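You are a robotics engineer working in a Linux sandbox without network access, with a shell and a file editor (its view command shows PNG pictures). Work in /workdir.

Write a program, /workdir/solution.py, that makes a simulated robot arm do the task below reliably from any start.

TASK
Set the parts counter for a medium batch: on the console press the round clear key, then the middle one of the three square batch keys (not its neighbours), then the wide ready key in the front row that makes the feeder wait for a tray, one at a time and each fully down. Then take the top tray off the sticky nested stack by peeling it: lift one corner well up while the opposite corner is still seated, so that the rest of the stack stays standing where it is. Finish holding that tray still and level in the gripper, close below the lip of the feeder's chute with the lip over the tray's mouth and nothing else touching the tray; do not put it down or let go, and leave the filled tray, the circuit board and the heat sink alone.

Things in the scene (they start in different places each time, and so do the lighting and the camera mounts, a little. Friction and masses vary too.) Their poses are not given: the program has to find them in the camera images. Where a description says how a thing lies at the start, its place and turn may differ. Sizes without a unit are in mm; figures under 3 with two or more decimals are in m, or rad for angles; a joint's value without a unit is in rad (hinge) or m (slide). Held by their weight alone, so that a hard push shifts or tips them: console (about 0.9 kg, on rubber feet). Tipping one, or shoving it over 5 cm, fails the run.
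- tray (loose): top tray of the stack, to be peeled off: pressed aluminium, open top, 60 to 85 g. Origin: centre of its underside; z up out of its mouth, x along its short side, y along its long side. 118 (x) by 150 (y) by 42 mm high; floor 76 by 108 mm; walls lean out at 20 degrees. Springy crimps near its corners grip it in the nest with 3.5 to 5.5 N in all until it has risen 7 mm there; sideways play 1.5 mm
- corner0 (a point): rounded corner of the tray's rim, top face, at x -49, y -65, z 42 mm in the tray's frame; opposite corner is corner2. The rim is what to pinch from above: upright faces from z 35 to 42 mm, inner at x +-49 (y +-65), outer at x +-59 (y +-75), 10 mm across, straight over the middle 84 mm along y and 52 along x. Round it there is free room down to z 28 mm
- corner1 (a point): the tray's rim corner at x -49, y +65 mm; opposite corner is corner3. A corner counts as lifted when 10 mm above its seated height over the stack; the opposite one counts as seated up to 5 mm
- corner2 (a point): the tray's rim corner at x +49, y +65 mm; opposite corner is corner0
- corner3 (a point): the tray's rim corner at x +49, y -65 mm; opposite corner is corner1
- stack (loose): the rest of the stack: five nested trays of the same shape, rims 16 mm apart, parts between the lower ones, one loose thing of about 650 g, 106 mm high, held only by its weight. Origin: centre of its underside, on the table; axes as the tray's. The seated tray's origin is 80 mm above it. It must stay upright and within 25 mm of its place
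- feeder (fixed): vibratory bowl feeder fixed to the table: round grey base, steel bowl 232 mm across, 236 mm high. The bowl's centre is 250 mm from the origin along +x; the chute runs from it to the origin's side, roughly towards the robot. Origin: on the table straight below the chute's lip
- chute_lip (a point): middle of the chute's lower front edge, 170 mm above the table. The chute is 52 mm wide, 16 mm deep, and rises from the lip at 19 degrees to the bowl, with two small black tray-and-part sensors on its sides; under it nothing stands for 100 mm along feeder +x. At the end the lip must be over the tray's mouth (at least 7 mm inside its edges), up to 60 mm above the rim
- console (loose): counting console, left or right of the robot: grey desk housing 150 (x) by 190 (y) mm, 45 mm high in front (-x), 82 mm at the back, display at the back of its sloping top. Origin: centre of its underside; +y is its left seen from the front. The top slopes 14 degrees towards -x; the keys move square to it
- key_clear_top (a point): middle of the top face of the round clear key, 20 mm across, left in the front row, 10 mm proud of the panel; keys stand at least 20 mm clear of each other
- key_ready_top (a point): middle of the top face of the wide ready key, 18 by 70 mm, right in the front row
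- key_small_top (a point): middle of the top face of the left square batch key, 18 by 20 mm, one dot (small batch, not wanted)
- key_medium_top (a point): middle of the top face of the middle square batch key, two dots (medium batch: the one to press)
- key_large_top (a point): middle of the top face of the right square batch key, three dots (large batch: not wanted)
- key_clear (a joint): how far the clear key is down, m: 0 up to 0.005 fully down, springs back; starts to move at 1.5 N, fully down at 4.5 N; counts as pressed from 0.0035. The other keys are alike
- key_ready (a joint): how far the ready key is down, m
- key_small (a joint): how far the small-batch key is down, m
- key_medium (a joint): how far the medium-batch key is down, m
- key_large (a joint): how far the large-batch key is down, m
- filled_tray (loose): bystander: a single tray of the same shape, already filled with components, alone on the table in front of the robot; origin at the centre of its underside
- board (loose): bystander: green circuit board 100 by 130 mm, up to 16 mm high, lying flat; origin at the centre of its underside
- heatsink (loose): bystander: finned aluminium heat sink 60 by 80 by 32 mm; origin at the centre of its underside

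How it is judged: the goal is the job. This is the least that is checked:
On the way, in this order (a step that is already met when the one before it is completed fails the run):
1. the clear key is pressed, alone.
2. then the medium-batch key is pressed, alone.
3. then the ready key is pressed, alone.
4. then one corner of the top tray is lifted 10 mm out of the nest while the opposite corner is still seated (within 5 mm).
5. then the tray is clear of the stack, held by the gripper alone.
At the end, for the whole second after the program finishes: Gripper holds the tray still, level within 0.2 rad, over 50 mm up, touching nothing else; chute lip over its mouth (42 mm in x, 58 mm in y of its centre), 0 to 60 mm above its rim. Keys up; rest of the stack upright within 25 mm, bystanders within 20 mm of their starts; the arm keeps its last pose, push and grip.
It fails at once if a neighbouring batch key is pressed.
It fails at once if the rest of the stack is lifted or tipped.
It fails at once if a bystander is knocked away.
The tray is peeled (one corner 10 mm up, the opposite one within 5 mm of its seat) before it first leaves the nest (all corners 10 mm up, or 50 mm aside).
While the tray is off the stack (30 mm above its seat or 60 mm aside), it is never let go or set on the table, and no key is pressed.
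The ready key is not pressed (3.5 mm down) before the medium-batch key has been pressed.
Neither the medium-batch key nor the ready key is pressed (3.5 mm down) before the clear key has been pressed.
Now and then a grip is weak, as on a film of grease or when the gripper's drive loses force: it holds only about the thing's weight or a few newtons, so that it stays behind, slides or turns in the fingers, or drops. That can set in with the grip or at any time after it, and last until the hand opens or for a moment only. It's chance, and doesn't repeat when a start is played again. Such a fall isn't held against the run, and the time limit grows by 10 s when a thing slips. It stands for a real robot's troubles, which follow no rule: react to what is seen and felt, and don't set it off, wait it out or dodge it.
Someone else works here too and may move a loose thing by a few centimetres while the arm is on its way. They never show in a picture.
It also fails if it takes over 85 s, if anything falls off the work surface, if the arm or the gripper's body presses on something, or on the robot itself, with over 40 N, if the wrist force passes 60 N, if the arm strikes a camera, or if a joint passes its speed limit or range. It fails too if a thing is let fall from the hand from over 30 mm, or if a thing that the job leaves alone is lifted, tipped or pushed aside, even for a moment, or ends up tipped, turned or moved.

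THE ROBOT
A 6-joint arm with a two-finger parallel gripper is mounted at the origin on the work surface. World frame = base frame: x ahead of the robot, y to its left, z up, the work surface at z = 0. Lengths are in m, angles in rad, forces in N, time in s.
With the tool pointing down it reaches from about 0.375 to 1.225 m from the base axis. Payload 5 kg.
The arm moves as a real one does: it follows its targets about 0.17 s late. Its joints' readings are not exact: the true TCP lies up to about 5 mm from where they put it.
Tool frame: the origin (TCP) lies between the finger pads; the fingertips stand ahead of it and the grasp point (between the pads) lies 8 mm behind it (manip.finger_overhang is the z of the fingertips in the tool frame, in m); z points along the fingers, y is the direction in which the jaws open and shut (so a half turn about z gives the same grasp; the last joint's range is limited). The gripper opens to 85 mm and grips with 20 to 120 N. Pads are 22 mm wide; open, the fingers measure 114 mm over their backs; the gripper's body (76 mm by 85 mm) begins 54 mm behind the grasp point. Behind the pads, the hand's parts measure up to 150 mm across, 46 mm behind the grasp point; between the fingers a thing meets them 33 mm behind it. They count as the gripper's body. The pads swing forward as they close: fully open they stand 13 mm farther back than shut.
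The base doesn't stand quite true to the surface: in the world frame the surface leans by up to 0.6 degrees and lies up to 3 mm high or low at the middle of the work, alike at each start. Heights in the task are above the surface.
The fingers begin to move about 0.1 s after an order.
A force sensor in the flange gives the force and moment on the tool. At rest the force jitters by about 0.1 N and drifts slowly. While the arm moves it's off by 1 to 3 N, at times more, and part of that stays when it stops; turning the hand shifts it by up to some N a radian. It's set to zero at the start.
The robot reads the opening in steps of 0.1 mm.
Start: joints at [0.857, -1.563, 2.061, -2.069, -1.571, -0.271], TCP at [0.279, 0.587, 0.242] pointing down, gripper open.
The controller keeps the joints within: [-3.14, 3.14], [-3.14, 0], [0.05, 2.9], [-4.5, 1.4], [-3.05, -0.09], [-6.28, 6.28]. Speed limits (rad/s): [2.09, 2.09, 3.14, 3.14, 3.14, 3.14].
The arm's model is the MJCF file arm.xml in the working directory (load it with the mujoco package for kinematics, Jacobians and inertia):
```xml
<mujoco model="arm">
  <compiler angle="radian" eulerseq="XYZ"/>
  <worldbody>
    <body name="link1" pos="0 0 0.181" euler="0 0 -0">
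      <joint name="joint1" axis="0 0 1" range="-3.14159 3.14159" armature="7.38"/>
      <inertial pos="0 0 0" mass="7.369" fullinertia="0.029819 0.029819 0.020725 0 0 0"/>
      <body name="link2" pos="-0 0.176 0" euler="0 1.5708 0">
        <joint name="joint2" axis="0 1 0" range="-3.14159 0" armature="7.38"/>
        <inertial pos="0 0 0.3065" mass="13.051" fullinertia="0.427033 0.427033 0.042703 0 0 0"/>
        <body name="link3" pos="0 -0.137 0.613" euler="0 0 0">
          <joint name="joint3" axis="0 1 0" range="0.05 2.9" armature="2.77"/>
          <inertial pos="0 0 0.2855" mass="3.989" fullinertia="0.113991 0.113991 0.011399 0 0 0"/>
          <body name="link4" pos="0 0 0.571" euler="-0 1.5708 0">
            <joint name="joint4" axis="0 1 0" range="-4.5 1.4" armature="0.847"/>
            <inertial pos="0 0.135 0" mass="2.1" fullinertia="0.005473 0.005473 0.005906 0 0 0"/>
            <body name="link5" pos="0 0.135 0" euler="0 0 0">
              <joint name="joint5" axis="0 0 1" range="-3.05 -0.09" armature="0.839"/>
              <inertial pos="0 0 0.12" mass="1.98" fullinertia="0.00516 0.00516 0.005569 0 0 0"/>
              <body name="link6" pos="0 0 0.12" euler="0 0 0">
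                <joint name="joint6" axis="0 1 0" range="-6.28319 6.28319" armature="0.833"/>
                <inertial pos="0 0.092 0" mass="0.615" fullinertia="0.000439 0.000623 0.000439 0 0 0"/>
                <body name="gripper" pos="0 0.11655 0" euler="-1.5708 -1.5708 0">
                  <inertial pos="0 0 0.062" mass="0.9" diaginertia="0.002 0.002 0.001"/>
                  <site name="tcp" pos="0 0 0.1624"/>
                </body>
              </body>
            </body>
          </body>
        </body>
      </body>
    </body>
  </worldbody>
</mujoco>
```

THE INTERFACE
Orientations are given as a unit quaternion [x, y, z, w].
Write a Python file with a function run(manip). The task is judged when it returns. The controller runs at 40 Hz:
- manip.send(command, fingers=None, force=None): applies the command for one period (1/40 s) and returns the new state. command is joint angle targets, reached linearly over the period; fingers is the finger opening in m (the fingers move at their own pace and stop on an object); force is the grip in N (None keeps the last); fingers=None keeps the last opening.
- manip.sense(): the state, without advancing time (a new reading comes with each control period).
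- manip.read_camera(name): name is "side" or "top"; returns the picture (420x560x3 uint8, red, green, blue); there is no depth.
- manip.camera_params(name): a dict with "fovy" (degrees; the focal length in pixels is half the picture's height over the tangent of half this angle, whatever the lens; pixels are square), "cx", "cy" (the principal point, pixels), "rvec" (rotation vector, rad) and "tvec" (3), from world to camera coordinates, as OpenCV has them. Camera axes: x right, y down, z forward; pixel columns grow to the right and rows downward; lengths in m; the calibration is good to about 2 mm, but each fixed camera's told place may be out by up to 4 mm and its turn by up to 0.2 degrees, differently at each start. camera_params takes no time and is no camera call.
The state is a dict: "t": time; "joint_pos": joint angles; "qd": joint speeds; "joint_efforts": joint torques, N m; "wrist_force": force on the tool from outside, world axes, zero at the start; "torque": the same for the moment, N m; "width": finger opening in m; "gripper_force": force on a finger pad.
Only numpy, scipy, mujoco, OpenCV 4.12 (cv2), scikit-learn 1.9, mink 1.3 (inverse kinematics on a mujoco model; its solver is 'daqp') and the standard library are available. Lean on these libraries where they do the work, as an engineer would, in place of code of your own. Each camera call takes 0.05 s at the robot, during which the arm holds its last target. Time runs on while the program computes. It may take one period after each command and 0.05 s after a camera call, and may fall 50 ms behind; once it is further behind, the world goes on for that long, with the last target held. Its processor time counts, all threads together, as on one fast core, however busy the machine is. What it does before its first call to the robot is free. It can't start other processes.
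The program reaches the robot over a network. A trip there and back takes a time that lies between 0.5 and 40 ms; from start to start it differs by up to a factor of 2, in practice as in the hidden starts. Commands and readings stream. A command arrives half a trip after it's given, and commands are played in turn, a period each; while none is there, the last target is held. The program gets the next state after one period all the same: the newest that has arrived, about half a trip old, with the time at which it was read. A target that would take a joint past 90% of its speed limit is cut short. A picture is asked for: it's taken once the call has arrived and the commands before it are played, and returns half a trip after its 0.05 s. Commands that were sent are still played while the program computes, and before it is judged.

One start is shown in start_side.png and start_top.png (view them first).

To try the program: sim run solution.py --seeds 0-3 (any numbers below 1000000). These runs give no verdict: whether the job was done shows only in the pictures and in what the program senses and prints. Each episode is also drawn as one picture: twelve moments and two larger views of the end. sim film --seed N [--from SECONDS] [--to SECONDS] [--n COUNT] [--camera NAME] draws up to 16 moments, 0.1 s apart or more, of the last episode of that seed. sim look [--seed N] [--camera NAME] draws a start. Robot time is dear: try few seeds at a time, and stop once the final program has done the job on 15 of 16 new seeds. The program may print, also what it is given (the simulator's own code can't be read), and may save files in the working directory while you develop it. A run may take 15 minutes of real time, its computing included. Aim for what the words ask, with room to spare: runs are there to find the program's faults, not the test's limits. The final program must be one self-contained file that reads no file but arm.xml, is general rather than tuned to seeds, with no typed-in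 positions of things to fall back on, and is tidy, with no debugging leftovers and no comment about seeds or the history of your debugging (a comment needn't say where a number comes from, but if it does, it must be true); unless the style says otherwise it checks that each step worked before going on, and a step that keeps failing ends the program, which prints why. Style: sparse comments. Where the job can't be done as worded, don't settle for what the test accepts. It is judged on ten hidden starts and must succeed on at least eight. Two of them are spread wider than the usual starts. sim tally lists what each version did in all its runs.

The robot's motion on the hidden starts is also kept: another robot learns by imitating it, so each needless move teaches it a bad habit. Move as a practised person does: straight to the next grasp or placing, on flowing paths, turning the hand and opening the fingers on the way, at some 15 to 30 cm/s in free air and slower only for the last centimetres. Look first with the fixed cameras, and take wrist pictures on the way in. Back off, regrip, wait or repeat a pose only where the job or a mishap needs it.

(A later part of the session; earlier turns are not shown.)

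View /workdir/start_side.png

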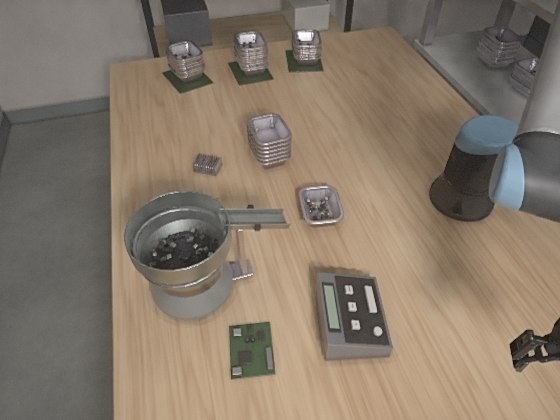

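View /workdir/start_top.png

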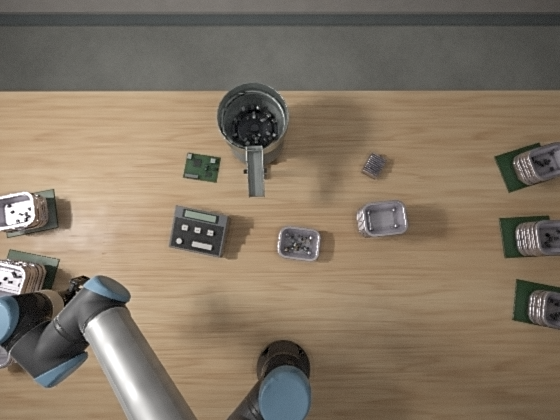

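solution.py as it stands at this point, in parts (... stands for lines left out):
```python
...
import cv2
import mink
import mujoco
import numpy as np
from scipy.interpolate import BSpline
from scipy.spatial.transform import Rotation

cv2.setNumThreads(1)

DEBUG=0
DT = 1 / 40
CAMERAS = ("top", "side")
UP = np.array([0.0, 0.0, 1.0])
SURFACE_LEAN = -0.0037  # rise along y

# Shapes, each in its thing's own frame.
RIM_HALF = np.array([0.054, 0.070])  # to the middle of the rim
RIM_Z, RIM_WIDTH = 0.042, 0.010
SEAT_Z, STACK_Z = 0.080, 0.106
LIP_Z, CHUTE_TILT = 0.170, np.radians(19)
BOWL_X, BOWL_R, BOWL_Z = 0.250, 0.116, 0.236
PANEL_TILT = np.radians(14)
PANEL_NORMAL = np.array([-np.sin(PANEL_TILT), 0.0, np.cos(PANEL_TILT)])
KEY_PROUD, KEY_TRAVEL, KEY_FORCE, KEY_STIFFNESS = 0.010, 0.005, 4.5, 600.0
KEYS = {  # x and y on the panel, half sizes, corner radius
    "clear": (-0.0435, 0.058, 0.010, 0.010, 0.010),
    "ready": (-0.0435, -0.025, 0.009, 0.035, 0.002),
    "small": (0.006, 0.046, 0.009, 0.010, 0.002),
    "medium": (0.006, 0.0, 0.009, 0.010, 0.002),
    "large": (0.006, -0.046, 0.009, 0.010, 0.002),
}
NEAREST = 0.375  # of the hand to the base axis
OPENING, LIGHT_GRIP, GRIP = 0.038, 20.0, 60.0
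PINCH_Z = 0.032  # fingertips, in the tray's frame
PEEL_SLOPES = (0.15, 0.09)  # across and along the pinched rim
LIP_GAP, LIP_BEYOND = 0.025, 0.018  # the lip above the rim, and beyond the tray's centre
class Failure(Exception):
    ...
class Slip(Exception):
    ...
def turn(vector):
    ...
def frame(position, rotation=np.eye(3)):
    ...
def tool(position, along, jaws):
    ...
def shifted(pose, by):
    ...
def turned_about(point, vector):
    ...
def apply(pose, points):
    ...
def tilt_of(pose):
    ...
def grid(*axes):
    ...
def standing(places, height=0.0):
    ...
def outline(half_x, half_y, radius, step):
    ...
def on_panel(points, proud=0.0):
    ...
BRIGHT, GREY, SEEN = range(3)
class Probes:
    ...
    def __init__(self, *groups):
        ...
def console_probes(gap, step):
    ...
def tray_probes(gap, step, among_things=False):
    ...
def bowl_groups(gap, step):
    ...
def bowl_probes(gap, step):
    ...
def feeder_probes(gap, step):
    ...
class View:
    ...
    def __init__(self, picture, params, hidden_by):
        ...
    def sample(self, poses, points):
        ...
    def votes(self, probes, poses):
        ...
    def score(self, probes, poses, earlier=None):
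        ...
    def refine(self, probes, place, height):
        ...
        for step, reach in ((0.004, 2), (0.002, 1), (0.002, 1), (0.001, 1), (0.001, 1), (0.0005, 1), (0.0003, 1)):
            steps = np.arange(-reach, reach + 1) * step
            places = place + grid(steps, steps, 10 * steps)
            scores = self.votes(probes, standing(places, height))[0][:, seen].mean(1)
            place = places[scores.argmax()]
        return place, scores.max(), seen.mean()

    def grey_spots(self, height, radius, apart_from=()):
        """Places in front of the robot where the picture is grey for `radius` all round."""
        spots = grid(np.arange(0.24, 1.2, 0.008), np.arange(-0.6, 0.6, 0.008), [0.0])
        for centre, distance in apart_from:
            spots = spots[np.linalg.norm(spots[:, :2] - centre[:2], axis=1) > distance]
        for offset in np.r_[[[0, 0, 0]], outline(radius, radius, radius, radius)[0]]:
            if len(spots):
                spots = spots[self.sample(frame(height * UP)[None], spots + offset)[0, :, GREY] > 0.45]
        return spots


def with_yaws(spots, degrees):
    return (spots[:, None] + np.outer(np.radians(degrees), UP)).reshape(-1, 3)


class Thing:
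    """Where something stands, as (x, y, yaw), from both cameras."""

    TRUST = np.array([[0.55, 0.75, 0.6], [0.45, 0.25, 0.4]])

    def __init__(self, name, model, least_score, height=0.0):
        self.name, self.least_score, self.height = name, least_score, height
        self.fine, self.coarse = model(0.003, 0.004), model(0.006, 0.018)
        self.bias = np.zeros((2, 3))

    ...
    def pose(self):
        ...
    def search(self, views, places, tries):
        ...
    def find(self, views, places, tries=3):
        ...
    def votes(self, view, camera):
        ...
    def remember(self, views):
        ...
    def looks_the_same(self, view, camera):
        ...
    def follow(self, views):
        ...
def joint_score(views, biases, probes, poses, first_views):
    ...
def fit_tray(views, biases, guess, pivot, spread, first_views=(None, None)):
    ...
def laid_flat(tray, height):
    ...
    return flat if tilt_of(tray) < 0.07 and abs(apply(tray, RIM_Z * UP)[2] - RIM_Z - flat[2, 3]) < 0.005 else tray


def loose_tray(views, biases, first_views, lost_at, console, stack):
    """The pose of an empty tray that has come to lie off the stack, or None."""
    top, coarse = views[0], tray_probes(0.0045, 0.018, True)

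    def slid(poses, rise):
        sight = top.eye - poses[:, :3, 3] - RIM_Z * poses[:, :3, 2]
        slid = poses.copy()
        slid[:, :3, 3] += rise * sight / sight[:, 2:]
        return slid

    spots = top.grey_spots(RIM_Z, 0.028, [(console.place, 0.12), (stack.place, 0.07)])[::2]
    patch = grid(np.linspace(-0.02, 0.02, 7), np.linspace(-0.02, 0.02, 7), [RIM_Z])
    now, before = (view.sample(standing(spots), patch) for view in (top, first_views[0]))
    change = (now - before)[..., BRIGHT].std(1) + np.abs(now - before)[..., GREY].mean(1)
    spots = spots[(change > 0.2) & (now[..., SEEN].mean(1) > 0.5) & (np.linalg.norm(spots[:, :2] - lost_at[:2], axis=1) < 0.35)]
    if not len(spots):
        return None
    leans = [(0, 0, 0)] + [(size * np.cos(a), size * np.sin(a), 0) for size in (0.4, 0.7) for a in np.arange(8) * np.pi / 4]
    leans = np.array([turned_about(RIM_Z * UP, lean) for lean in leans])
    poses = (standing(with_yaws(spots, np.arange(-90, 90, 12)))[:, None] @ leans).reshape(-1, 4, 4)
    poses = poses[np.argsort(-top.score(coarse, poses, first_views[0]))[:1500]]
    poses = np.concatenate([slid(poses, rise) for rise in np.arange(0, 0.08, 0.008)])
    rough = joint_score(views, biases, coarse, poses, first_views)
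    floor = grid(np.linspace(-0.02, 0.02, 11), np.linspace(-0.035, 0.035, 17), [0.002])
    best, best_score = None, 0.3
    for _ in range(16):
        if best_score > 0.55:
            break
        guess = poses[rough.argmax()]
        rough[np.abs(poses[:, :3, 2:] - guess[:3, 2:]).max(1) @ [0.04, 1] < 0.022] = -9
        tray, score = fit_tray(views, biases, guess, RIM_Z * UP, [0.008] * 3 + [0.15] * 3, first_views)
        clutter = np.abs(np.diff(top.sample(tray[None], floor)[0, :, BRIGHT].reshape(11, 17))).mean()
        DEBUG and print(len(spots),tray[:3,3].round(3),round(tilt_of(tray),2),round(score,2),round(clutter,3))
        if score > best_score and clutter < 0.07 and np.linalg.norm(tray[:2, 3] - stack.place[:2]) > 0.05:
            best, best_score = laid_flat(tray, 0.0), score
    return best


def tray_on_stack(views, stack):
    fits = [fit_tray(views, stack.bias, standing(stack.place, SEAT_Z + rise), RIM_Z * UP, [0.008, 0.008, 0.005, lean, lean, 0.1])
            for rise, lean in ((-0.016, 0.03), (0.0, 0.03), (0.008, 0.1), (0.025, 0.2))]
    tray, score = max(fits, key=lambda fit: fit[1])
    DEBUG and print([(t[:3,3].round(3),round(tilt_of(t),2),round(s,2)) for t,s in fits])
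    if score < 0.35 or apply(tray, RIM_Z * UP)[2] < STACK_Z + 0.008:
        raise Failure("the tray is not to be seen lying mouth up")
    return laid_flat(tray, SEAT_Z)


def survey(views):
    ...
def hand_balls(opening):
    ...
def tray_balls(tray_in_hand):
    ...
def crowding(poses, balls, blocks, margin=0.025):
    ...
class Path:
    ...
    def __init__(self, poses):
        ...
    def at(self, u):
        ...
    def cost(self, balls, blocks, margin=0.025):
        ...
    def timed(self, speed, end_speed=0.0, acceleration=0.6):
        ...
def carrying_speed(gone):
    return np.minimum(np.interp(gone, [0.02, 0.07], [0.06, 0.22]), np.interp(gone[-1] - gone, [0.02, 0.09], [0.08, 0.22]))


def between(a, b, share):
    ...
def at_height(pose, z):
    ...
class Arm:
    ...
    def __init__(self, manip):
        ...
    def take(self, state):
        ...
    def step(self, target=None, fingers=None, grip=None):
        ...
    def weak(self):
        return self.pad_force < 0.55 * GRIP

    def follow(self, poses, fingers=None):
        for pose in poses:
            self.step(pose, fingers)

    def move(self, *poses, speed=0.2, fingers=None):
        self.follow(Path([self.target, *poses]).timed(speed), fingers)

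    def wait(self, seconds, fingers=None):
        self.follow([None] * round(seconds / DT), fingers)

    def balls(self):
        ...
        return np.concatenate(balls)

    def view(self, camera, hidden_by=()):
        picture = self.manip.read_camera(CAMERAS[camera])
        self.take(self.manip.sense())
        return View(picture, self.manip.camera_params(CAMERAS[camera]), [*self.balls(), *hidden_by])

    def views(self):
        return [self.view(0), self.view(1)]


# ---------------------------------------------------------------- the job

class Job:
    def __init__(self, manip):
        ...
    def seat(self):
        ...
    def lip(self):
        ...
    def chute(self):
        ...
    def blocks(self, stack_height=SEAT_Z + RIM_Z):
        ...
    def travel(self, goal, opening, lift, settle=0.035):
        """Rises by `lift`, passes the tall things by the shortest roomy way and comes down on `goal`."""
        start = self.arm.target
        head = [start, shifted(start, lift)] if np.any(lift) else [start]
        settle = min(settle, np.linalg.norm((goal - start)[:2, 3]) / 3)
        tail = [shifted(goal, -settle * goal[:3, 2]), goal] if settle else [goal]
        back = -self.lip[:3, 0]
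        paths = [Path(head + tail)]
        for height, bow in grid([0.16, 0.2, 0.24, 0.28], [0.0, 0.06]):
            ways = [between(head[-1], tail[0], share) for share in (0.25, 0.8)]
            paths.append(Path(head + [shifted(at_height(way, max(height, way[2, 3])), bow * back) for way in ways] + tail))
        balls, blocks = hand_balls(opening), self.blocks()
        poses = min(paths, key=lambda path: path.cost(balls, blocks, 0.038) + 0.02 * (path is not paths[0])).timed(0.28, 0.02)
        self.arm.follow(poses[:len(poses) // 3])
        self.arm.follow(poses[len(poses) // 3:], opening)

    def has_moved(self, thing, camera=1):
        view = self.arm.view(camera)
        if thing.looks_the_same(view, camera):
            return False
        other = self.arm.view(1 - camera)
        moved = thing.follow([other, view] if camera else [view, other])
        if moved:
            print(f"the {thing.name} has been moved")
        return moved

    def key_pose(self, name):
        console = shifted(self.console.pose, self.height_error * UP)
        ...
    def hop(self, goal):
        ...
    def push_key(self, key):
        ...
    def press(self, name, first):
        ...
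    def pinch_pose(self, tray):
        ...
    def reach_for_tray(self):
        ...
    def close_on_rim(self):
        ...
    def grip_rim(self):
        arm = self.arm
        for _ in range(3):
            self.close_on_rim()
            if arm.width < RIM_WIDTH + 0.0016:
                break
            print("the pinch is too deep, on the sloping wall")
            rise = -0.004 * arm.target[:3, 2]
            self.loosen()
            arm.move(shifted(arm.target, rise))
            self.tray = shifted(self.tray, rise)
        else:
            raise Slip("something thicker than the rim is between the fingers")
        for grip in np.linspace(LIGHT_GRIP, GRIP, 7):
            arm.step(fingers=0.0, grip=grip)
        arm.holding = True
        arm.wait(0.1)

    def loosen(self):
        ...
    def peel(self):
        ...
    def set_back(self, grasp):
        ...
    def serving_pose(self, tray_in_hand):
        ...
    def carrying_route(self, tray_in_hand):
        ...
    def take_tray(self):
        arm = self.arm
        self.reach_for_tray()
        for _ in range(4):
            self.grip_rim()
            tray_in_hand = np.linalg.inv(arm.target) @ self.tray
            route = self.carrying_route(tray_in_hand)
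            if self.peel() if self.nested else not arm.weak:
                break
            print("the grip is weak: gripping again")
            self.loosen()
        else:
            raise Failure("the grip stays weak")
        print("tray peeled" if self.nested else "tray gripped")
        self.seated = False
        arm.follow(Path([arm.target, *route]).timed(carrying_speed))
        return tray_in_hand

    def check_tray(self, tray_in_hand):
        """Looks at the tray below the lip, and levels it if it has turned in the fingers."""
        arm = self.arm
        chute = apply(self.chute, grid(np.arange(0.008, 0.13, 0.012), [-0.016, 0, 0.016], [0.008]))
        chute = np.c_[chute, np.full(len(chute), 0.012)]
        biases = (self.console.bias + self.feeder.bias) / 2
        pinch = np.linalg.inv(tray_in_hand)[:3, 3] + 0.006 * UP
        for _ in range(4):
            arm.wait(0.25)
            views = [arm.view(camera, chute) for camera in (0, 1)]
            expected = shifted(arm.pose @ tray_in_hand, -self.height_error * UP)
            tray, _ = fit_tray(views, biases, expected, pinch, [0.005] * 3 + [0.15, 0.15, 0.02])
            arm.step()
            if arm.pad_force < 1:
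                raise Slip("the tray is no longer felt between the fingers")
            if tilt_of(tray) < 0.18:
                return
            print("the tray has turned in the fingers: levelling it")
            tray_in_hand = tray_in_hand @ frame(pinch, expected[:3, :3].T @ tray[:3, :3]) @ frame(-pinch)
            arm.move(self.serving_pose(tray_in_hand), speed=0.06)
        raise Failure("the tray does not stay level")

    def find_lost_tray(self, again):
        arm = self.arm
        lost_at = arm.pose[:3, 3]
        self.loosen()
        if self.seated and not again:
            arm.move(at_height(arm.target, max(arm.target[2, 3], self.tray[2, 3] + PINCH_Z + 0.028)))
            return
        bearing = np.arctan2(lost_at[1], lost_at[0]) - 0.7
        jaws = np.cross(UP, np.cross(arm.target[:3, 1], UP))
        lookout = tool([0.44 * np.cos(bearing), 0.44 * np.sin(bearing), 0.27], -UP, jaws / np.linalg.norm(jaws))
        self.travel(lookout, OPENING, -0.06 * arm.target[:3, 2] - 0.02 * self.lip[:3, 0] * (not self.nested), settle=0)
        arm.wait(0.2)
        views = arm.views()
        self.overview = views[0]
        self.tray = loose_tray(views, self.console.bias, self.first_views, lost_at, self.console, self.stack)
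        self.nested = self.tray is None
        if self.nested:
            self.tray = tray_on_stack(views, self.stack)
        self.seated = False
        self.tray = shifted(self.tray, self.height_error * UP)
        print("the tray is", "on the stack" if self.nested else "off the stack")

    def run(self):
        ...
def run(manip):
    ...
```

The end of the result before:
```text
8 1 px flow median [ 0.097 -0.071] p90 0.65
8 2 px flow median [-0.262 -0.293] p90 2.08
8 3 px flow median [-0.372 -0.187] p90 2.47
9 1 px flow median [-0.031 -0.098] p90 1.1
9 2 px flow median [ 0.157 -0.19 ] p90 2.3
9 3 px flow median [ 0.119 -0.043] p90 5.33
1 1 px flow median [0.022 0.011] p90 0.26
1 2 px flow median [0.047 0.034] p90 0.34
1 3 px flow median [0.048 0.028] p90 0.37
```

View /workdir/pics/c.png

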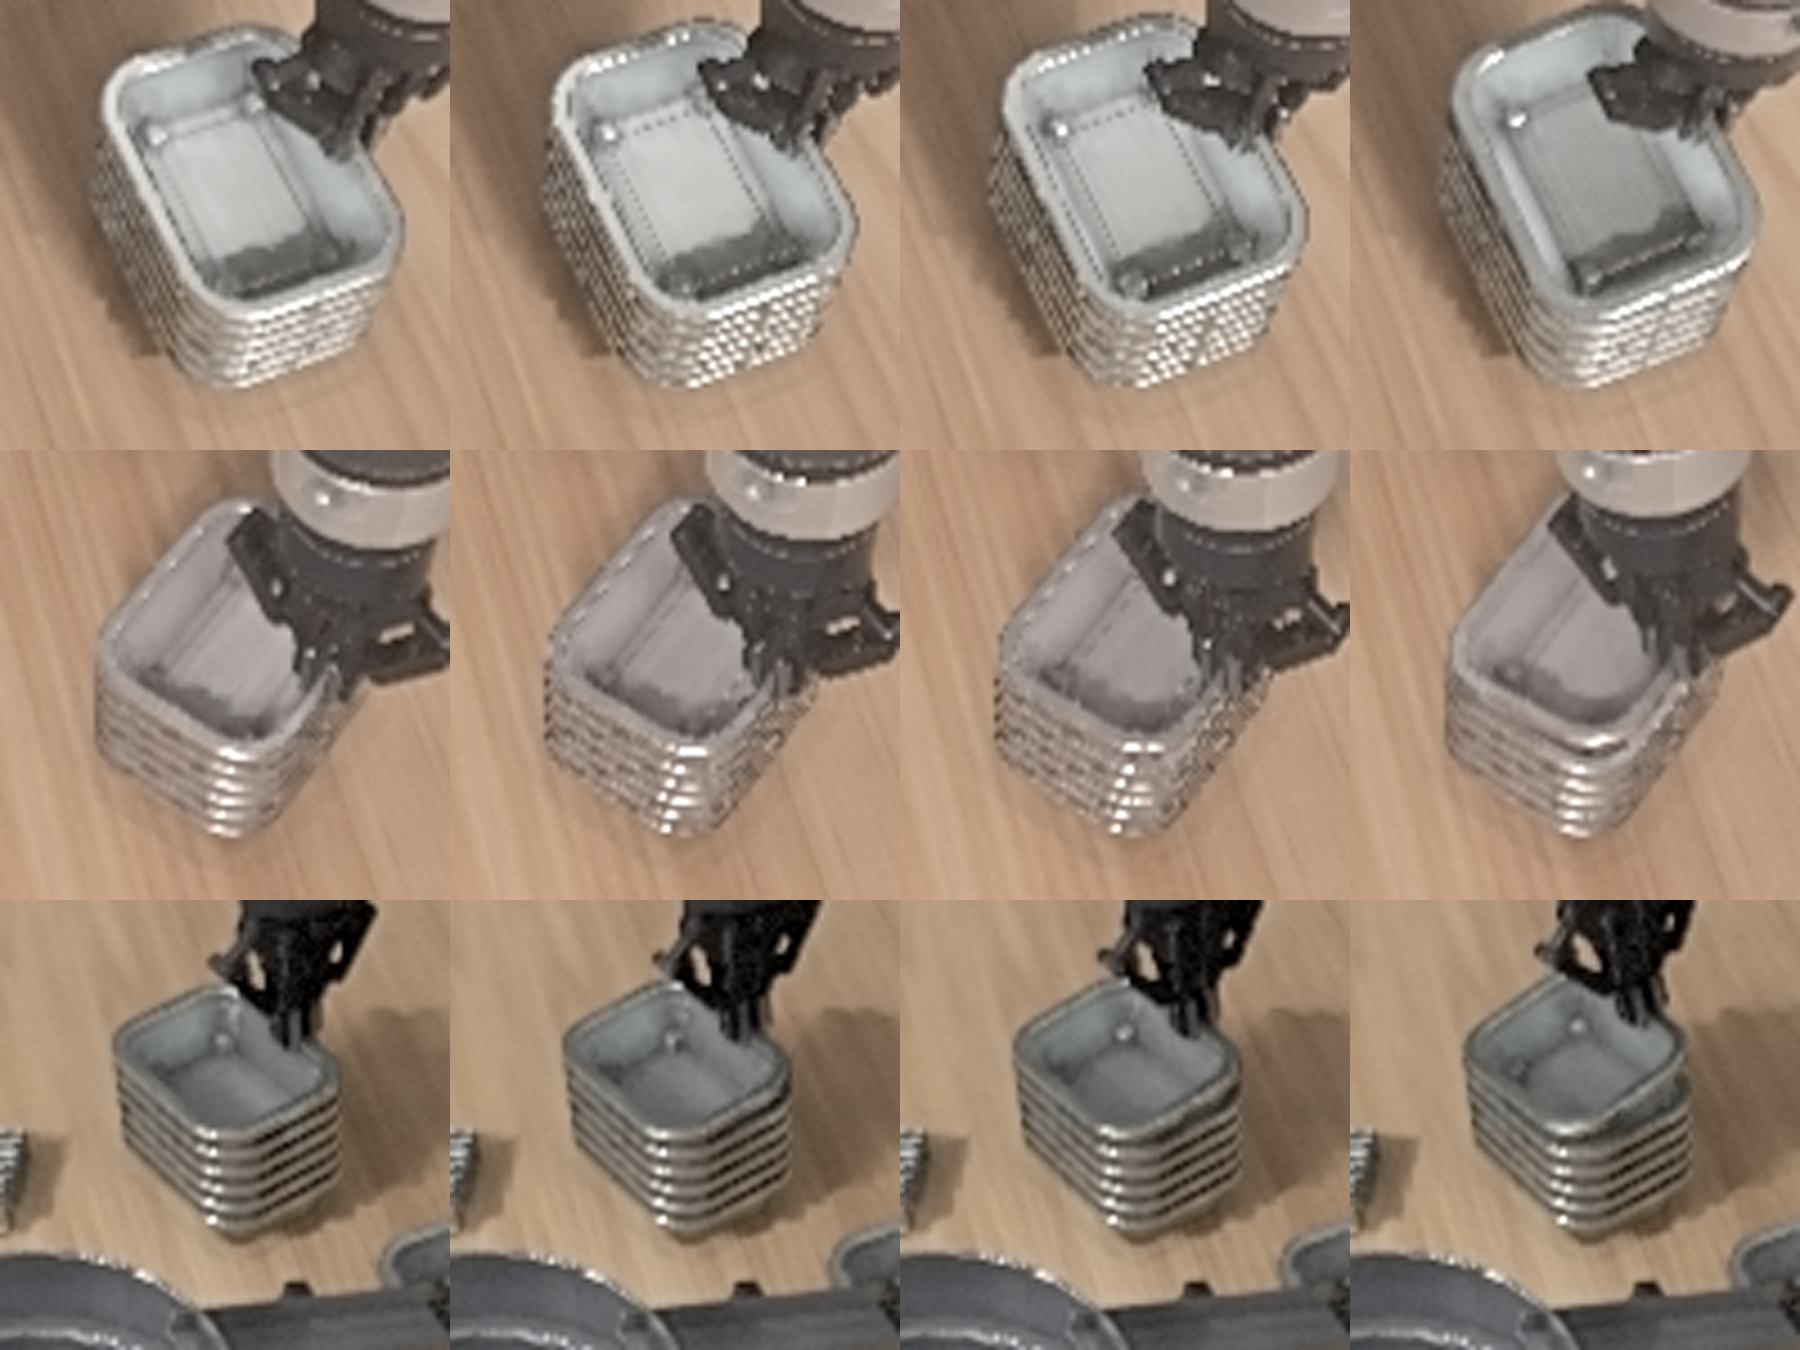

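```bash
cd /workdir; python - <<'E'
import re
s=open('solution.py').read()
s=re.sub(r'.*DEBUG.*\n','',s)
s=s.replace("if arm.width < RIM_WIDTH + 0.0016:","if arm.width < RIM_WIDTH + (0.0016 if self.nested else 0.0025):")
s=s.replace('''    def slid(poses, rise):
        sight = top.eye - poses[:, :3, 3] - RIM_Z * poses[:, :3, 2]
        slid = poses.copy()
        slid[:, :3, 3] += rise * sight / sight[:, 2:]
        return slid

''','')
s=s.replace("top, coarse = views[0], tray_probes(0.0045, 0.018, True)\n\n","top, coarse = views[0], tray_probes(0.0045, 0.018, among_things=True)\n")
s=s.replace("[slid(poses, rise) for","[top.raised(poses, RIM_Z * UP, rise) for")
s=s.replace('''    def grey_spots(''','''    def raised(self, poses, point, rise):
        """The poses moved up along the line of sight, so that their `point` stays where it is in the picture."""
        sight = self.eye - poses[:, :3, 3] - poses[:, :3, :3] @ point
        poses = poses.copy()
        poses[:, :3, 3] += rise * sight / sight[:, 2:]
        return poses

    def grey_spots(''')
s=s.replace('''    spots = spots[(change > 0.2) & (now[..., SEEN].mean(1) > 0.5) & (np.linalg.norm(spots[:, :2] - lost_at[:2], axis=1) < 0.35)]
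''','''    near = np.linalg.norm(spots[:, :2] - lost_at[:2], axis=1) < 0.35
    spots = spots[near & (change > 0.2) & (now[..., SEEN].mean(1) > 0.5)]
''')
s=s.replace('''    leans = [(0, 0, 0)] + [(size * np.cos(a), size * np.sin(a), 0) for size in (0.4, 0.7) for a in np.arange(8) * np.pi / 4]
    leans = np.array([turned_about(RIM_Z * UP, lean) for lean in leans])
''','''    ways = outline(1, 1, 1, np.pi / 4)[1]
    leans = np.array([turned_about(RIM_Z * UP, lean) for lean in np.r_[[0 * UP], 0.4 * ways, 0.7 * ways]])
''')
s=s.replace('''    fits = [fit_tray(views, stack.bias, standing(stack.place, SEAT_Z + rise), RIM_Z * UP, [0.008, 0.008, 0.005, lean, lean, 0.1])
''','''    fits = [fit_tray(views, stack.bias, standing(stack.place, SEAT_Z + rise), RIM_Z * UP,
                     [0.008, 0.008, 0.005, lean, lean, 0.1])
''')
s=s.replace('''    return np.minimum(np.interp(gone, [0.02, 0.07], [0.06, 0.22]), np.interp(gone[-1] - gone, [0.02, 0.09], [0.08, 0.22]))
''','''    left = gone[-1] - gone
    return np.minimum(np.interp(gone, [0.02, 0.07], [0.06, 0.22]), np.interp(left, [0.02, 0.09], [0.08, 0.22]))
''')
s=s.replace('''            paths.append(Path(head + [shifted(at_height(way, max(height, way[2, 3])), bow * back) for way in ways] + tail))
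''','''            ways = [shifted(at_height(way, max(height, way[2, 3])), bow * back) for way in ways]
            paths.append(Path(head + ways + tail))
''')
s=s.replace('''        poses = min(paths, key=lambda path: path.cost(balls, blocks, 0.038) + 0.02 * (path is not paths[0])).timed(0.28, 0.02)
''','''        best = min(paths, key=lambda path: path.cost(balls, blocks, 0.038) + 0.02 * (path is not paths[0]))
        poses = best.timed(0.28, end_speed=0.02)
''')
s=s.replace('''        self.travel(lookout, OPENING, -0.06 * arm.target[:3, 2] - 0.02 * self.lip[:3, 0] * (not self.nested), settle=0)
''','''        self.travel(lookout, OPENING, -0.06 * arm.target[:3, 2] - 0.02 * self.lip[:3, 0], settle=0)
''')
s=s.replace('''    def find_lost_tray(self, again):
''','''    def find_lost_tray(self, again):
        """Lets go and, unless the tray has simply stayed in its seat, moves aside to look for it."""
''')
s=s.replace('''            if self.peel() if self.nested else not arm.weak:
                break''','''            held = self.peel() if self.nested else not arm.weak
            if held:
                break''')
s=s.replace("def move(self, *poses, speed=0.2, fingers=None):\n        self.follow(Path([self.target, *poses]).timed(speed), fingers)","def move(self, pose, speed=0.2):\n        self.follow(Path([self.target, pose]).timed(speed))")
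s=s.replace('''    def has_moved(self, thing, camera=1):
        view = self.arm.view(camera)
        if thing.looks_the_same(view, camera):
            return False
        other = self.arm.view(1 - camera)
        moved = thing.follow([other, view] if camera else [view, other])
''','''    def has_moved(self, thing):
        side = self.arm.view(SIDE)
        if thing.looks_the_same(side, SIDE):
            return False
        moved = thing.follow([self.arm.view(TOP), side])
''')
s=s.replace('CAMERAS = ("top", "side")','CAMERAS = ("top", "side")\nTOP, SIDE = range(2)').replace("views[0]","views[TOP]")
s=s.replace('''    def views(self):
        return [self.view(0), self.view(1)]''','''    def views(self, hidden_by=()):
        return [self.view(TOP, hidden_by), self.view(SIDE, hidden_by)]''').replace("[arm.view(camera, chute) for camera in (0, 1)]","arm.views(hidden_by=chute)")
s=s.replace("    TRUST = np.array([[0.55, 0.75, 0.6], [0.45, 0.25, 0.4]])","    TRUST = np.array([[0.55, 0.75, 0.6], [0.45, 0.25, 0.4]])  # by camera, for x, y and yaw")
s=s.replace("        self.bias = np.zeros((2, 3))","        self.bias = np.zeros((2, 3))  # how far each camera's own fit lies from the joint one")
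open('solution.py','w').write(s)
E
awk 'length>120{print FILENAME": "FNR": "length}' solution.py; sed -n '225,400p' solution.py; sed -n '/^class Job/,$p' solution.py
```

```text
solution.py: 440: 122

    def raised(self, poses, point, rise):
        """The poses moved up along the line of sight, so that their `point` stays where it is in the picture."""
        sight = self.eye - poses[:, :3, 3] - poses[:, :3, :3] @ point
        poses = poses.copy()
        poses[:, :3, 3] += rise * sight / sight[:, 2:]
        return poses

    def grey_spots(self, height, radius, apart_from=()):
        """Places in front of the robot where the picture is grey for `radius` all round."""
        spots = grid(np.arange(0.24, 1.2, 0.008), np.arange(-0.6, 0.6, 0.008), [0.0])
        for centre, distance in apart_from:
            spots = spots[np.linalg.norm(spots[:, :2] - centre[:2], axis=1) > distance]
        for offset in np.r_[[[0, 0, 0]], outline(radius, radius, radius, radius)[0]]:
            if len(spots):
                spots = spots[self.sample(frame(height * UP)[None], spots + offset)[0, :, GREY] > 0.45]
        return spots


def with_yaws(spots, degrees):
    return (spots[:, None] + np.outer(np.radians(degrees), UP)).reshape(-1, 3)


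class Thing:
    """Where something stands, as (x, y, yaw), from both cameras."""

    TRUST = np.array([[0.55, 0.75, 0.6], [0.45, 0.25, 0.4]])  # by camera, for x, y and yaw

    def __init__(self, name, model, least_score, height=0.0):
        self.name, self.least_score, self.height = name, least_score, height
        self.fine, self.coarse = model(0.003, 0.004), model(0.006, 0.018)
        self.bias = np.zeros((2, 3))  # how far each camera's own fit lies from the joint one

    @property
    def pose(self):
        return standing(self.place, self.height)

    def search(self, views, places, tries):
        """Each camera's fit, and the weight it deserves, at the most convincing of `places`."""
        if not len(places):
            raise Failure(f"the {self.name} is not in the pictures")
        rough = sum(view.score(self.coarse, standing(places + bias, self.height))
                    for view, bias in zip(views, self.bias))
        fits = []
        for _ in range(tries):
            place = places[rough.argmax()]
            rough[np.linalg.norm(places[:, :2] - place[:2], axis=1) < 0.025] = -9
            fits.append([view.refine(self.fine, place + bias, self.height) for view, bias in zip(views, self.bias)])
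        best = max(fits, key=lambda fit: sum(score * share for _, score, share in fit))
        found, self.scores, shares = (np.array(column) for column in zip(*best))
        weights = self.TRUST * (shares * np.clip(self.scores - self.least_score, 0, 0.15))[:, None]
        if not weights.any():
            raise Failure(f"the {self.name} is not in the pictures")
        return found, weights / weights.sum(0)

    def find(self, views, places, tries=3):
        found, weights = self.search(views, places, tries)
        self.place = np.sum(weights * found, 0)
        self.bias = (found - self.place) * (weights > 0)
        self.remember(views)
        return self

    def votes(self, view, camera):
        votes, seen = view.votes(self.fine, standing([self.place + self.bias[camera]], self.height))
        return votes[0], seen[0]

    def remember(self, views):
        self.look = [self.votes(view, camera) for camera, view in enumerate(views)]

    def looks_the_same(self, view, camera):
        (before, seen_before), (now, seen_now) = self.look[camera], self.votes(view, camera)
        seen = seen_before & seen_now
        return seen.mean() > 0.3 and np.mean((now - before)[seen] ** 2) < 0.15 * np.mean(before[seen] ** 2)

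    def follow(self, views):
        """Takes up a shift of a few centimetres; tells whether there was one."""
        steps = np.arange(-0.072, 0.073, 0.008)
        found, weights = self.search(views, self.place + grid(steps, steps, np.radians(np.arange(-24, 25, 8))), 2)
        place = np.sum(weights * (found - self.bias), 0)
        moved = np.linalg.norm((place - self.place) * [1, 1, 0.06]) > 0.004
        if moved:
            self.place = place
            self.remember(views)
        return moved


def joint_score(views, biases, probes, poses, first_views):
    return sum(view.score(probes, shifted(poses, bias * [1, 1, 0]), first)
               for view, bias, first in zip(views, biases, first_views))


def fit_tray(views, biases, guess, pivot, spread, first_views=(None, None)):
    """The tray's full pose near `guess`, and its score; `spread` is the shift and the turn about `pivot` to expect."""
    probes, random = tray_probes(0.003, 0.006, first_views[TOP] is not None), np.random.default_rng(0)
    mean, scatter = np.zeros(6), np.diag(np.square(spread))
    for _ in range(10):
        changes = np.r_[[mean], random.multivariate_normal(mean, scatter, 240)]
        poses = np.tile(np.eye(4), (len(changes), 1, 1))
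        poses[:, :3, :3], poses[:, :3, 3] = turn(changes[:, 3:]), pivot + changes[:, :3]
        poses = guess @ poses @ frame(-pivot)
        scores = joint_score(views, biases, probes, poses, first_views)
        order = np.argsort(0.003 * np.sum((changes / spread) ** 2, 1) - scores)
        mean, scatter = changes[order[:12]].mean(0), 0.3 * scatter + np.cov(changes[order[:24]].T)
    return poses[order[0]], scores[order[0]]


def laid_flat(tray, height):
    """The tray exactly level at `height`, if the fit puts it about there."""
    flat = standing([*apply(tray, RIM_Z * UP)[:2], np.arctan2(tray[1, 0], tray[0, 0])], height)
    return flat if tilt_of(tray) < 0.07 and abs(apply(tray, RIM_Z * UP)[2] - RIM_Z - flat[2, 3]) < 0.005 else tray


def loose_tray(views, biases, first_views, lost_at, console, stack):
    """The pose of an empty tray that has come to lie off the stack, or None."""
    top, coarse = views[TOP], tray_probes(0.0045, 0.018, among_things=True)
    spots = top.grey_spots(RIM_Z, 0.028, [(console.place, 0.12), (stack.place, 0.07)])[::2]
    patch = grid(np.linspace(-0.02, 0.02, 7), np.linspace(-0.02, 0.02, 7), [RIM_Z])
    now, before = (view.sample(standing(spots), patch) for view in (top, first_views[TOP]))
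    change = (now - before)[..., BRIGHT].std(1) + np.abs(now - before)[..., GREY].mean(1)
    near = np.linalg.norm(spots[:, :2] - lost_at[:2], axis=1) < 0.35
    spots = spots[near & (change > 0.2) & (now[..., SEEN].mean(1) > 0.5)]
    if not len(spots):
        return None
    ways = outline(1, 1, 1, np.pi / 4)[1]
    leans = np.array([turned_about(RIM_Z * UP, lean) for lean in np.r_[[0 * UP], 0.4 * ways, 0.7 * ways]])
    poses = (standing(with_yaws(spots, np.arange(-90, 90, 12)))[:, None] @ leans).reshape(-1, 4, 4)
    poses = poses[np.argsort(-top.score(coarse, poses, first_views[TOP]))[:1500]]
    poses = np.concatenate([top.raised(poses, RIM_Z * UP, rise) for rise in np.arange(0, 0.08, 0.008)])
    rough = joint_score(views, biases, coarse, poses, first_views)
    floor = grid(np.linspace(-0.02, 0.02, 11), np.linspace(-0.035, 0.035, 17), [0.002])
    best, best_score = None, 0.3
    for _ in range(16):
        if best_score > 0.55:
            break
        guess = poses[rough.argmax()]
        rough[np.abs(poses[:, :3, 2:] - guess[:3, 2:]).max(1) @ [0.04, 1] < 0.022] = -9
        tray, score = fit_tray(views, biases, guess, RIM_Z * UP, [0.008] * 3 + [0.15] * 3, first_views)
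        clutter = np.abs(np.diff(top.sample(tray[None], floor)[0, :, BRIGHT].reshape(11, 17))).mean()
        if score > best_score and clutter < 0.07 and np.linalg.norm(tray[:2, 3] - stack.place[:2]) > 0.05:
            best, best_score = laid_flat(tray, 0.0), score
    return best


def tray_on_stack(views, stack):
    fits = [fit_tray(views, stack.bias, standing(stack.place, SEAT_Z + rise), RIM_Z * UP,
                     [0.008, 0.008, 0.005, lean, lean, 0.1])
            for rise, lean in ((-0.016, 0.03), (0.0, 0.03), (0.008, 0.1), (0.025, 0.2))]
    tray, score = max(fits, key=lambda fit: fit[1])
    if score < 0.35 or apply(tray, RIM_Z * UP)[2] < STACK_Z + 0.008:
        raise Failure("the tray is not to be seen lying mouth up")
    return laid_flat(tray, SEAT_Z)


def survey(views):
    top = views[TOP]
    bowl = Thing("feeder's bowl", bowl_probes, 0.1).find(views, top.grey_spots(BOWL_Z, 0.08))
    feeder = Thing("feeder's chute", feeder_probes, 0.1)
    feeder.find(views, with_yaws(bowl.place[None] * [1, 1, 0], np.arange(-90, 90)), 1)
    spots = top.grey_spots(0.065, 0.06, [(feeder.place, 0.16)])
    console = Thing("console", console_probes, 0.12)
    console.find(views, with_yaws(spots[spots[:, 0] < 0.85], np.arange(-80, 81, 8)))
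    spots = top.grey_spots(SEAT_Z + RIM_Z, 0.04, [(feeder.place, 0.16), (console.place, 0.13)])
    stack = Thing("stack", tray_probes, 0.21, SEAT_Z)
    stack.find(views, with_yaws(spots[spots[:, 0] < 0.85], np.arange(-90, 90, 12)), 4)
    return console, stack, feeder


# ---------------------------------------------------------------- paths

def hand_balls(opening):
    """The hand as balls (x, y, z, radius), from the point between the fingertips."""
    finger = [(opening / 2 + 0.003, -0.011, 0.012), (opening / 2 + 0.008, -0.032, 0.016),
              (opening / 4 + 0.024, -0.055, 0.02), (opening / 8 + 0.04, -0.08, 0.026)]
    body = [(0, 0, z, 0.046) for z in (-0.11, -0.14, -0.17, -0.2)]
    return np.array([(0, side * y, z, radius) for y, z, radius in finger for side in (1, -1)] + body)

class Job:
    def __init__(self, manip):
        self.arm = Arm(manip)
        self.first_views = self.arm.views()
        self.overview = self.first_views[TOP]
        self.console, self.stack, self.feeder = survey(self.first_views)
        self.height_error = 0.002  # how much higher things are felt than they are reckoned to be
        self.tray = self.seat
        self.nested = self.seated = True  # on the stack; and still in the seat it started in

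    @property
    def seat(self):
        return shifted(self.stack.pose, self.height_error * UP)

    @property
    def lip(self):
        """The feeder's frame, on the table below the lip."""
        return shifted(self.feeder.pose @ frame([-BOWL_X, 0, 0]), self.height_error * UP)

    @property
    def chute(self):
        return self.lip @ frame(LIP_Z * UP, turn([0, -CHUTE_TILT, 0]))

    def blocks(self, stack_height=SEAT_Z + RIM_Z):
        """The tall things, as (pose, half sizes, corner radius)."""
        return [(self.chute @ frame([0.08, 0, 0.008]), (0.08, 0.026, 0.008), 0.0),
                (self.chute @ frame([0.07, 0, 0.008]), (0.015, 0.042, 0.012), 0.0),
                (self.lip @ frame([0.12, 0, 0]), (0.02, 0.025, 0.2), 0.0),
                (self.feeder.pose, (BOWL_R, BOWL_R, BOWL_Z), BOWL_R),
                (self.console.pose @ frame([0, 0, 0.043], turn([0, -PANEL_TILT, 0])), (0.078, 0.095, 0.025), 0.0),
                (standing(self.stack.place, self.height_error), (0.059, 0.075, stack_height), 0.03)]

    def travel(self, goal, opening, lift, settle=0.035):
        """Rises by `lift`, passes the tall things by the shortest roomy way and comes down on `goal`."""
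        start = self.arm.target
        head = [start, shifted(start, lift)] if np.any(lift) else [start]
        settle = min(settle, np.linalg.norm((goal - start)[:2, 3]) / 3)
        tail = [shifted(goal, -settle * goal[:3, 2]), goal] if settle else [goal]
        back = -self.lip[:3, 0]
        paths = [Path(head + tail)]
        for height, bow in grid([0.16, 0.2, 0.24, 0.28], [0.0, 0.06]):
            ways = [between(head[-1], tail[0], share) for share in (0.25, 0.8)]
            ways = [shifted(at_height(way, max(height, way[2, 3])), bow * back) for way in ways]
            paths.append(Path(head + ways + tail))
        balls, blocks = hand_balls(opening), self.blocks()
        best = min(paths, key=lambda path: path.cost(balls, blocks, 0.038) + 0.02 * (path is not paths[0]))
        poses = best.timed(0.28, end_speed=0.02)
        self.arm.follow(poses[:len(poses) // 3])
        self.arm.follow(poses[len(poses) // 3:], opening)

    def has_moved(self, thing):
        side = self.arm.view(SIDE)
        if thing.looks_the_same(side, SIDE):
            return False
        moved = thing.follow([self.arm.view(TOP), side])
        if moved:
            print(f"the {thing.name} has been moved")
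        return moved

    def key_pose(self, name):
        console = shifted(self.console.pose, self.height_error * UP)
        top = apply(console, on_panel(np.array([[*KEYS[name][:2], 0]]), KEY_PROUD))[0]
        normal = console[:3, :3] @ PANEL_NORMAL
        jaws = np.cross(console[:3, 1], normal)
        return tool(top, -normal, jaws * np.sign(jaws @ self.arm.target[:3, 1]))

    def hop(self, goal):
        start, up = self.arm.target, -goal[:3, 2]
        rise = 0.008 + 1.8 * max((goal - start)[:3, 3] @ up, 0)
        self.arm.follow(Path([start, shifted(start, rise * up), shifted(goal, rise / 2 * up), goal]).timed(0.2, 0.02))

    def push_key(self, key):
        """Pushes until the key bottoms out. Gives the depth of the first touch, or None if no key was felt."""
        arm, down = self.arm, key[:3, 2]
        command, touch = (arm.target[:3, 3] - key[:3, 3]) @ down, None
        for _ in range(round(3.5 / DT)):
            depth, push = (arm.pose[:3, 3] - key[:3, 3]) @ down, 2 * arm.pad_force
            if touch is None and push > 0.6:
                touch = depth
            if push > KEY_FORCE + 1.2:
                if depth - touch > 0.7 * KEY_TRAVEL:
                    return depth - KEY_TRAVEL
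                break
            if touch is None and depth > 0.007:
                break
            command += np.interp(command, [-0.011, -0.007], [0.06, 0.02]) * DT
            if touch is not None:
                command = min(command, depth + max(KEY_FORCE - push, 0) / KEY_STIFFNESS + 0.0005)
            arm.step(shifted(key, command * down))
        arm.step(shifted(arm.pose, -0.002 * down))
        return None

    def press(self, name, first):
        for attempt in range(4):
            key = self.key_pose(name)
            hover = shifted(key, -(0.02 if first or attempt else 0.008) * key[:3, 2])
            if first and not attempt:
                self.travel(hover, 0.0, lift=0)
            else:
                self.hop(hover)
            if self.has_moved(self.console):
                continue
            touch = self.push_key(key)
            if touch is not None:
                self.height_error += touch * key[2, 2]
                print(f"{name} key pressed")
                return
            print(f"the {name} key was not felt")
        raise Failure(f"could not press the {name} key")

    def pinch_pose(self, tray):
        """The hand on the middle of a side of the rim: by preference a long, raised, free one, facing the robot."""
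        options = []
        for axis, sign in grid([0, 1], [1, -1]):
            inward = sign * tray[:3, axis]
            jaws = inward * np.sign(inward @ self.arm.target[:3, 1])
            pose = tool(apply(tray, PINCH_Z * UP) - RIM_HALF[axis] * inward, -tray[:3, 2], jaws)
            cost = np.arccos(np.clip(inward @ self.lip[:3, 0], -1, 1)) + 0.6 * axis + 6 * inward[2]
            cost += 0.3 * crowding(pose[None], hand_balls(OPENING), self.blocks()[:-1 if self.nested else None])[0]
            cost += (max(NEAREST - np.hypot(*apply(pose, -0.25 * UP)[:2]), 0) / 0.02) ** 2
            if not self.nested:
                beside = grid([-0.012, 0, 0.012], np.sign(inward @ jaws) * np.array([-0.014, -0.022, -0.03]), [0.0])
                cost += 5 * np.mean(self.overview.sample(pose[None], beside)[0, :, GREY] > 0.5)
            options.append((cost, pose))
        return min(options, key=lambda option: option[0])[1]

    def reach_for_tray(self):
        arm = self.arm
        lift = -0.04 * arm.target[:3, 2] if arm.target[2, 3] < STACK_Z else 0
        for _ in range(4):
            pinch = self.pinch_pose(self.tray)
            self.travel(shifted(pinch, -0.028 * pinch[:3, 2]), OPENING, lift)
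            if not (self.seated and self.has_moved(self.stack)):
                break
            self.tray, lift = self.seat, 0
        else:
            raise Failure("the stack does not stay in one place")
        for target in Path([arm.target, pinch]).timed(0.045):
            arm.step(target, OPENING)
            if arm.pad_force > 0.3:
                arm.step(shifted(arm.pose, -0.003 * pinch[:3, 2]))
                raise Slip("a finger came down on something")

    def close_on_rim(self):
        """Closes lightly; when one pad touches first, the hand gives way so that the tray is not shoved."""
        arm, start = self.arm, self.arm.target
        fingers, torques = arm.width, [arm.torque]
        while arm.pad_force < 0.12 and fingers > 0.003:
            fingers -= 0.028 * DT
            arm.step(fingers=fingers, grip=LIGHT_GRIP)
            torques.append(arm.torque)
        spare = arm.width - RIM_WIDTH
        if spare > 0.0015:
            fingers = arm.width - 0.001
            arm.wait(2 * DT, fingers)
            side = np.sign((np.mean(torques[-8:][:5], 0) - arm.torque) @ start[:3, 0])
            shift = side * spare / 2 * start[:3, 1]
            arm.follow([shifted(start, share * shift) for share in np.linspace(0, 1, 7)[1:]])
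            self.tray = shifted(self.tray, shift)
        for fingers in np.arange(fingers, 0.001, -0.04 * DT):
            arm.step(fingers=fingers)

    def grip_rim(self):
        arm = self.arm
        for _ in range(3):
            self.close_on_rim()
            if arm.width < RIM_WIDTH + (0.0016 if self.nested else 0.0025):
                break
            print("the pinch is too deep, on the sloping wall")
            rise = -0.004 * arm.target[:3, 2]
            self.loosen()
            arm.move(shifted(arm.target, rise))
            self.tray = shifted(self.tray, rise)
        else:
            raise Slip("something thicker than the rim is between the fingers")
        for grip in np.linspace(LIGHT_GRIP, GRIP, 7):
            arm.step(fingers=0.0, grip=grip)
        arm.holding = True
        arm.wait(0.1)

    def loosen(self):
        self.arm.holding = False
        self.arm.step(grip=LIGHT_GRIP)
        self.arm.wait(0.4, OPENING)

    def peel(self):
        """Tilts the tray about a far corner, which stays in its seat. Lowers it again if the grip goes weak."""
        arm, grasp, centre = self.arm, self.arm.target, self.tray[:3, 3]
        across = grasp[:3, 1] * np.sign(grasp[:3, 1] @ (centre - grasp[:3, 3]))
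        along = grasp[:3, 0] * np.sign(grasp[:3, 0] @ (centre - self.lip[:3, 3]))
        corners = apply(self.tray, grid([-0.049, 0.049], [-0.065, 0.065], [RIM_Z]))
        pivot = corners[np.argmax(corners @ (across + along))]
        tilt = np.cross(UP, PEEL_SLOPES[0] * across + PEEL_SLOPES[1] * along)
        for share in (1 - np.cos(np.linspace(0, np.pi, round(1.3 / DT)))) / 2:
            if arm.weak:
                self.set_back(grasp)
                return False
            arm.step(shifted(turned_about(pivot, share * tilt) @ grasp, 0.0005 * share * UP))
        return True

    def set_back(self, grasp):
        arm, unloaded = self.arm, self.arm.force[2]
        for target in Path([arm.target, grasp]).timed(0.03):
            if arm.force[2] - unloaded > 8:
                arm.step(arm.pose)
                break
            arm.step(target)
        arm.wait(0.1)

    def serving_pose(self, tray_in_hand):
        """The hand's pose with the tray level below the lip, the hand in front and room left to the stack."""
        inward = -np.linalg.inv(tray_in_hand)[:3, 3]
        quarter = np.round(np.arctan2(inward[1], inward[0]) / (np.pi / 2)) * np.pi / 2
        choices = grid([0.0, -0.014, 0.014, -0.028, 0.028], [LIP_GAP, 0.017])
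        poses = np.array([self.lip @ frame([-LIP_BEYOND, aside, LIP_Z - gap - RIM_Z], turn(-quarter * UP))
                          for aside, gap in choices]) @ np.linalg.inv(tray_in_hand)
        cost = crowding(poses, tray_balls(tray_in_hand), self.blocks(STACK_Z)[-2:])
        return poses[np.argmin(cost + 20 * np.abs(choices[:, 0]) + 80 * (LIP_GAP - choices[:, 1]))]

    def carrying_route(self, tray_in_hand):
        """Straight up from the present grasp, then the shortest roomy way to slide in under the chute."""
        goal, back = self.serving_pose(tray_in_hand), -self.lip[:3, 0]
        rise = (0.055 if self.nested else 0.07) * UP
        head = [shifted(self.arm.target, 0.7 * rise), shifted(self.arm.target, rise)]
        heights = [head[-1][2, 3]] if self.nested else [head[-1][2, 3], goal[2, 3], goal[2, 3] + 0.04]
        balls, blocks = np.r_[hand_balls(RIM_WIDTH), tray_balls(tray_in_hand)], self.blocks(STACK_Z)
        routes = []
        for retreat, lead, height in grid([0.0, 0.06, 0.12, 0.18], [0.04, 0.09, 0.14, 0.19], heights):
            front = shifted(goal, lead * back)
            way = at_height(between(head[-1], front, 0.35), height)
            routes.append([shifted(way, retreat * back), front, goal])
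        return head + min(routes, key=lambda route: Path(head + route).cost(balls, blocks))

    def take_tray(self):
        arm = self.arm
        self.reach_for_tray()
        for _ in range(4):
            self.grip_rim()
            tray_in_hand = np.linalg.inv(arm.target) @ self.tray
            route = self.carrying_route(tray_in_hand)
            held = self.peel() if self.nested else not arm.weak
            if held:
                break
            print("the grip is weak: gripping again")
            self.loosen()
        else:
            raise Failure("the grip stays weak")
        print("tray peeled" if self.nested else "tray gripped")
        self.seated = False
        arm.follow(Path([arm.target, *route]).timed(carrying_speed))
        return tray_in_hand

    def check_tray(self, tray_in_hand):
        """Looks at the tray below the lip, and levels it if it has turned in the fingers."""
        arm = self.arm
        chute = apply(self.chute, grid(np.arange(0.008, 0.13, 0.012), [-0.016, 0, 0.016], [0.008]))
        chute = np.c_[chute, np.full(len(chute), 0.012)]
        biases = (self.console.bias + self.feeder.bias) / 2
        pinch = np.linalg.inv(tray_in_hand)[:3, 3] + 0.006 * UP
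        for _ in range(4):
            arm.wait(0.25)
            views = arm.views(hidden_by=chute)
            expected = shifted(arm.pose @ tray_in_hand, -self.height_error * UP)
            tray, _ = fit_tray(views, biases, expected, pinch, [0.005] * 3 + [0.15, 0.15, 0.02])
            arm.step()
            if arm.pad_force < 1:
                raise Slip("the tray is no longer felt between the fingers")
            if tilt_of(tray) < 0.18:
                return
            print("the tray has turned in the fingers: levelling it")
            tray_in_hand = tray_in_hand @ frame(pinch, expected[:3, :3].T @ tray[:3, :3]) @ frame(-pinch)
            arm.move(self.serving_pose(tray_in_hand), speed=0.06)
        raise Failure("the tray does not stay level")

    def find_lost_tray(self, again):
        """Lets go and, unless the tray has simply stayed in its seat, moves aside to look for it."""
        arm = self.arm
        lost_at = arm.pose[:3, 3]
        self.loosen()
        if self.seated and not again:
            arm.move(at_height(arm.target, max(arm.target[2, 3], self.tray[2, 3] + PINCH_Z + 0.028)))
            return
        bearing = np.arctan2(lost_at[1], lost_at[0]) - 0.7
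        jaws = np.cross(UP, np.cross(arm.target[:3, 1], UP))
        lookout = tool([0.44 * np.cos(bearing), 0.44 * np.sin(bearing), 0.27], -UP, jaws / np.linalg.norm(jaws))
        self.travel(lookout, OPENING, -0.06 * arm.target[:3, 2] - 0.02 * self.lip[:3, 0], settle=0)
        arm.wait(0.2)
        views = arm.views()
        self.overview = views[TOP]
        self.tray = loose_tray(views, self.console.bias, self.first_views, lost_at, self.console, self.stack)
        self.nested = self.tray is None
        if self.nested:
            self.tray = tray_on_stack(views, self.stack)
        self.seated = False
        self.tray = shifted(self.tray, self.height_error * UP)
        print("the tray is", "on the stack" if self.nested else "off the stack")

    def run(self):
        for name in ("clear", "medium", "ready"):
            self.press(name, first=name == "clear")
        self.tray = self.seat
        for attempt in range(6):
            try:
                self.check_tray(self.take_tray())
                print("done: the tray is held below the lip")
                return
            except Slip as slip:
                print(slip)
                if self.arm.time > 72:
                    break
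                self.find_lost_tray(again=attempt > 1)
        raise Failure("the tray keeps getting away")


def run(manip):
    try:
        Job(manip).run()
    except Failure as failure:
        print(f"stopped: {failure}")
```

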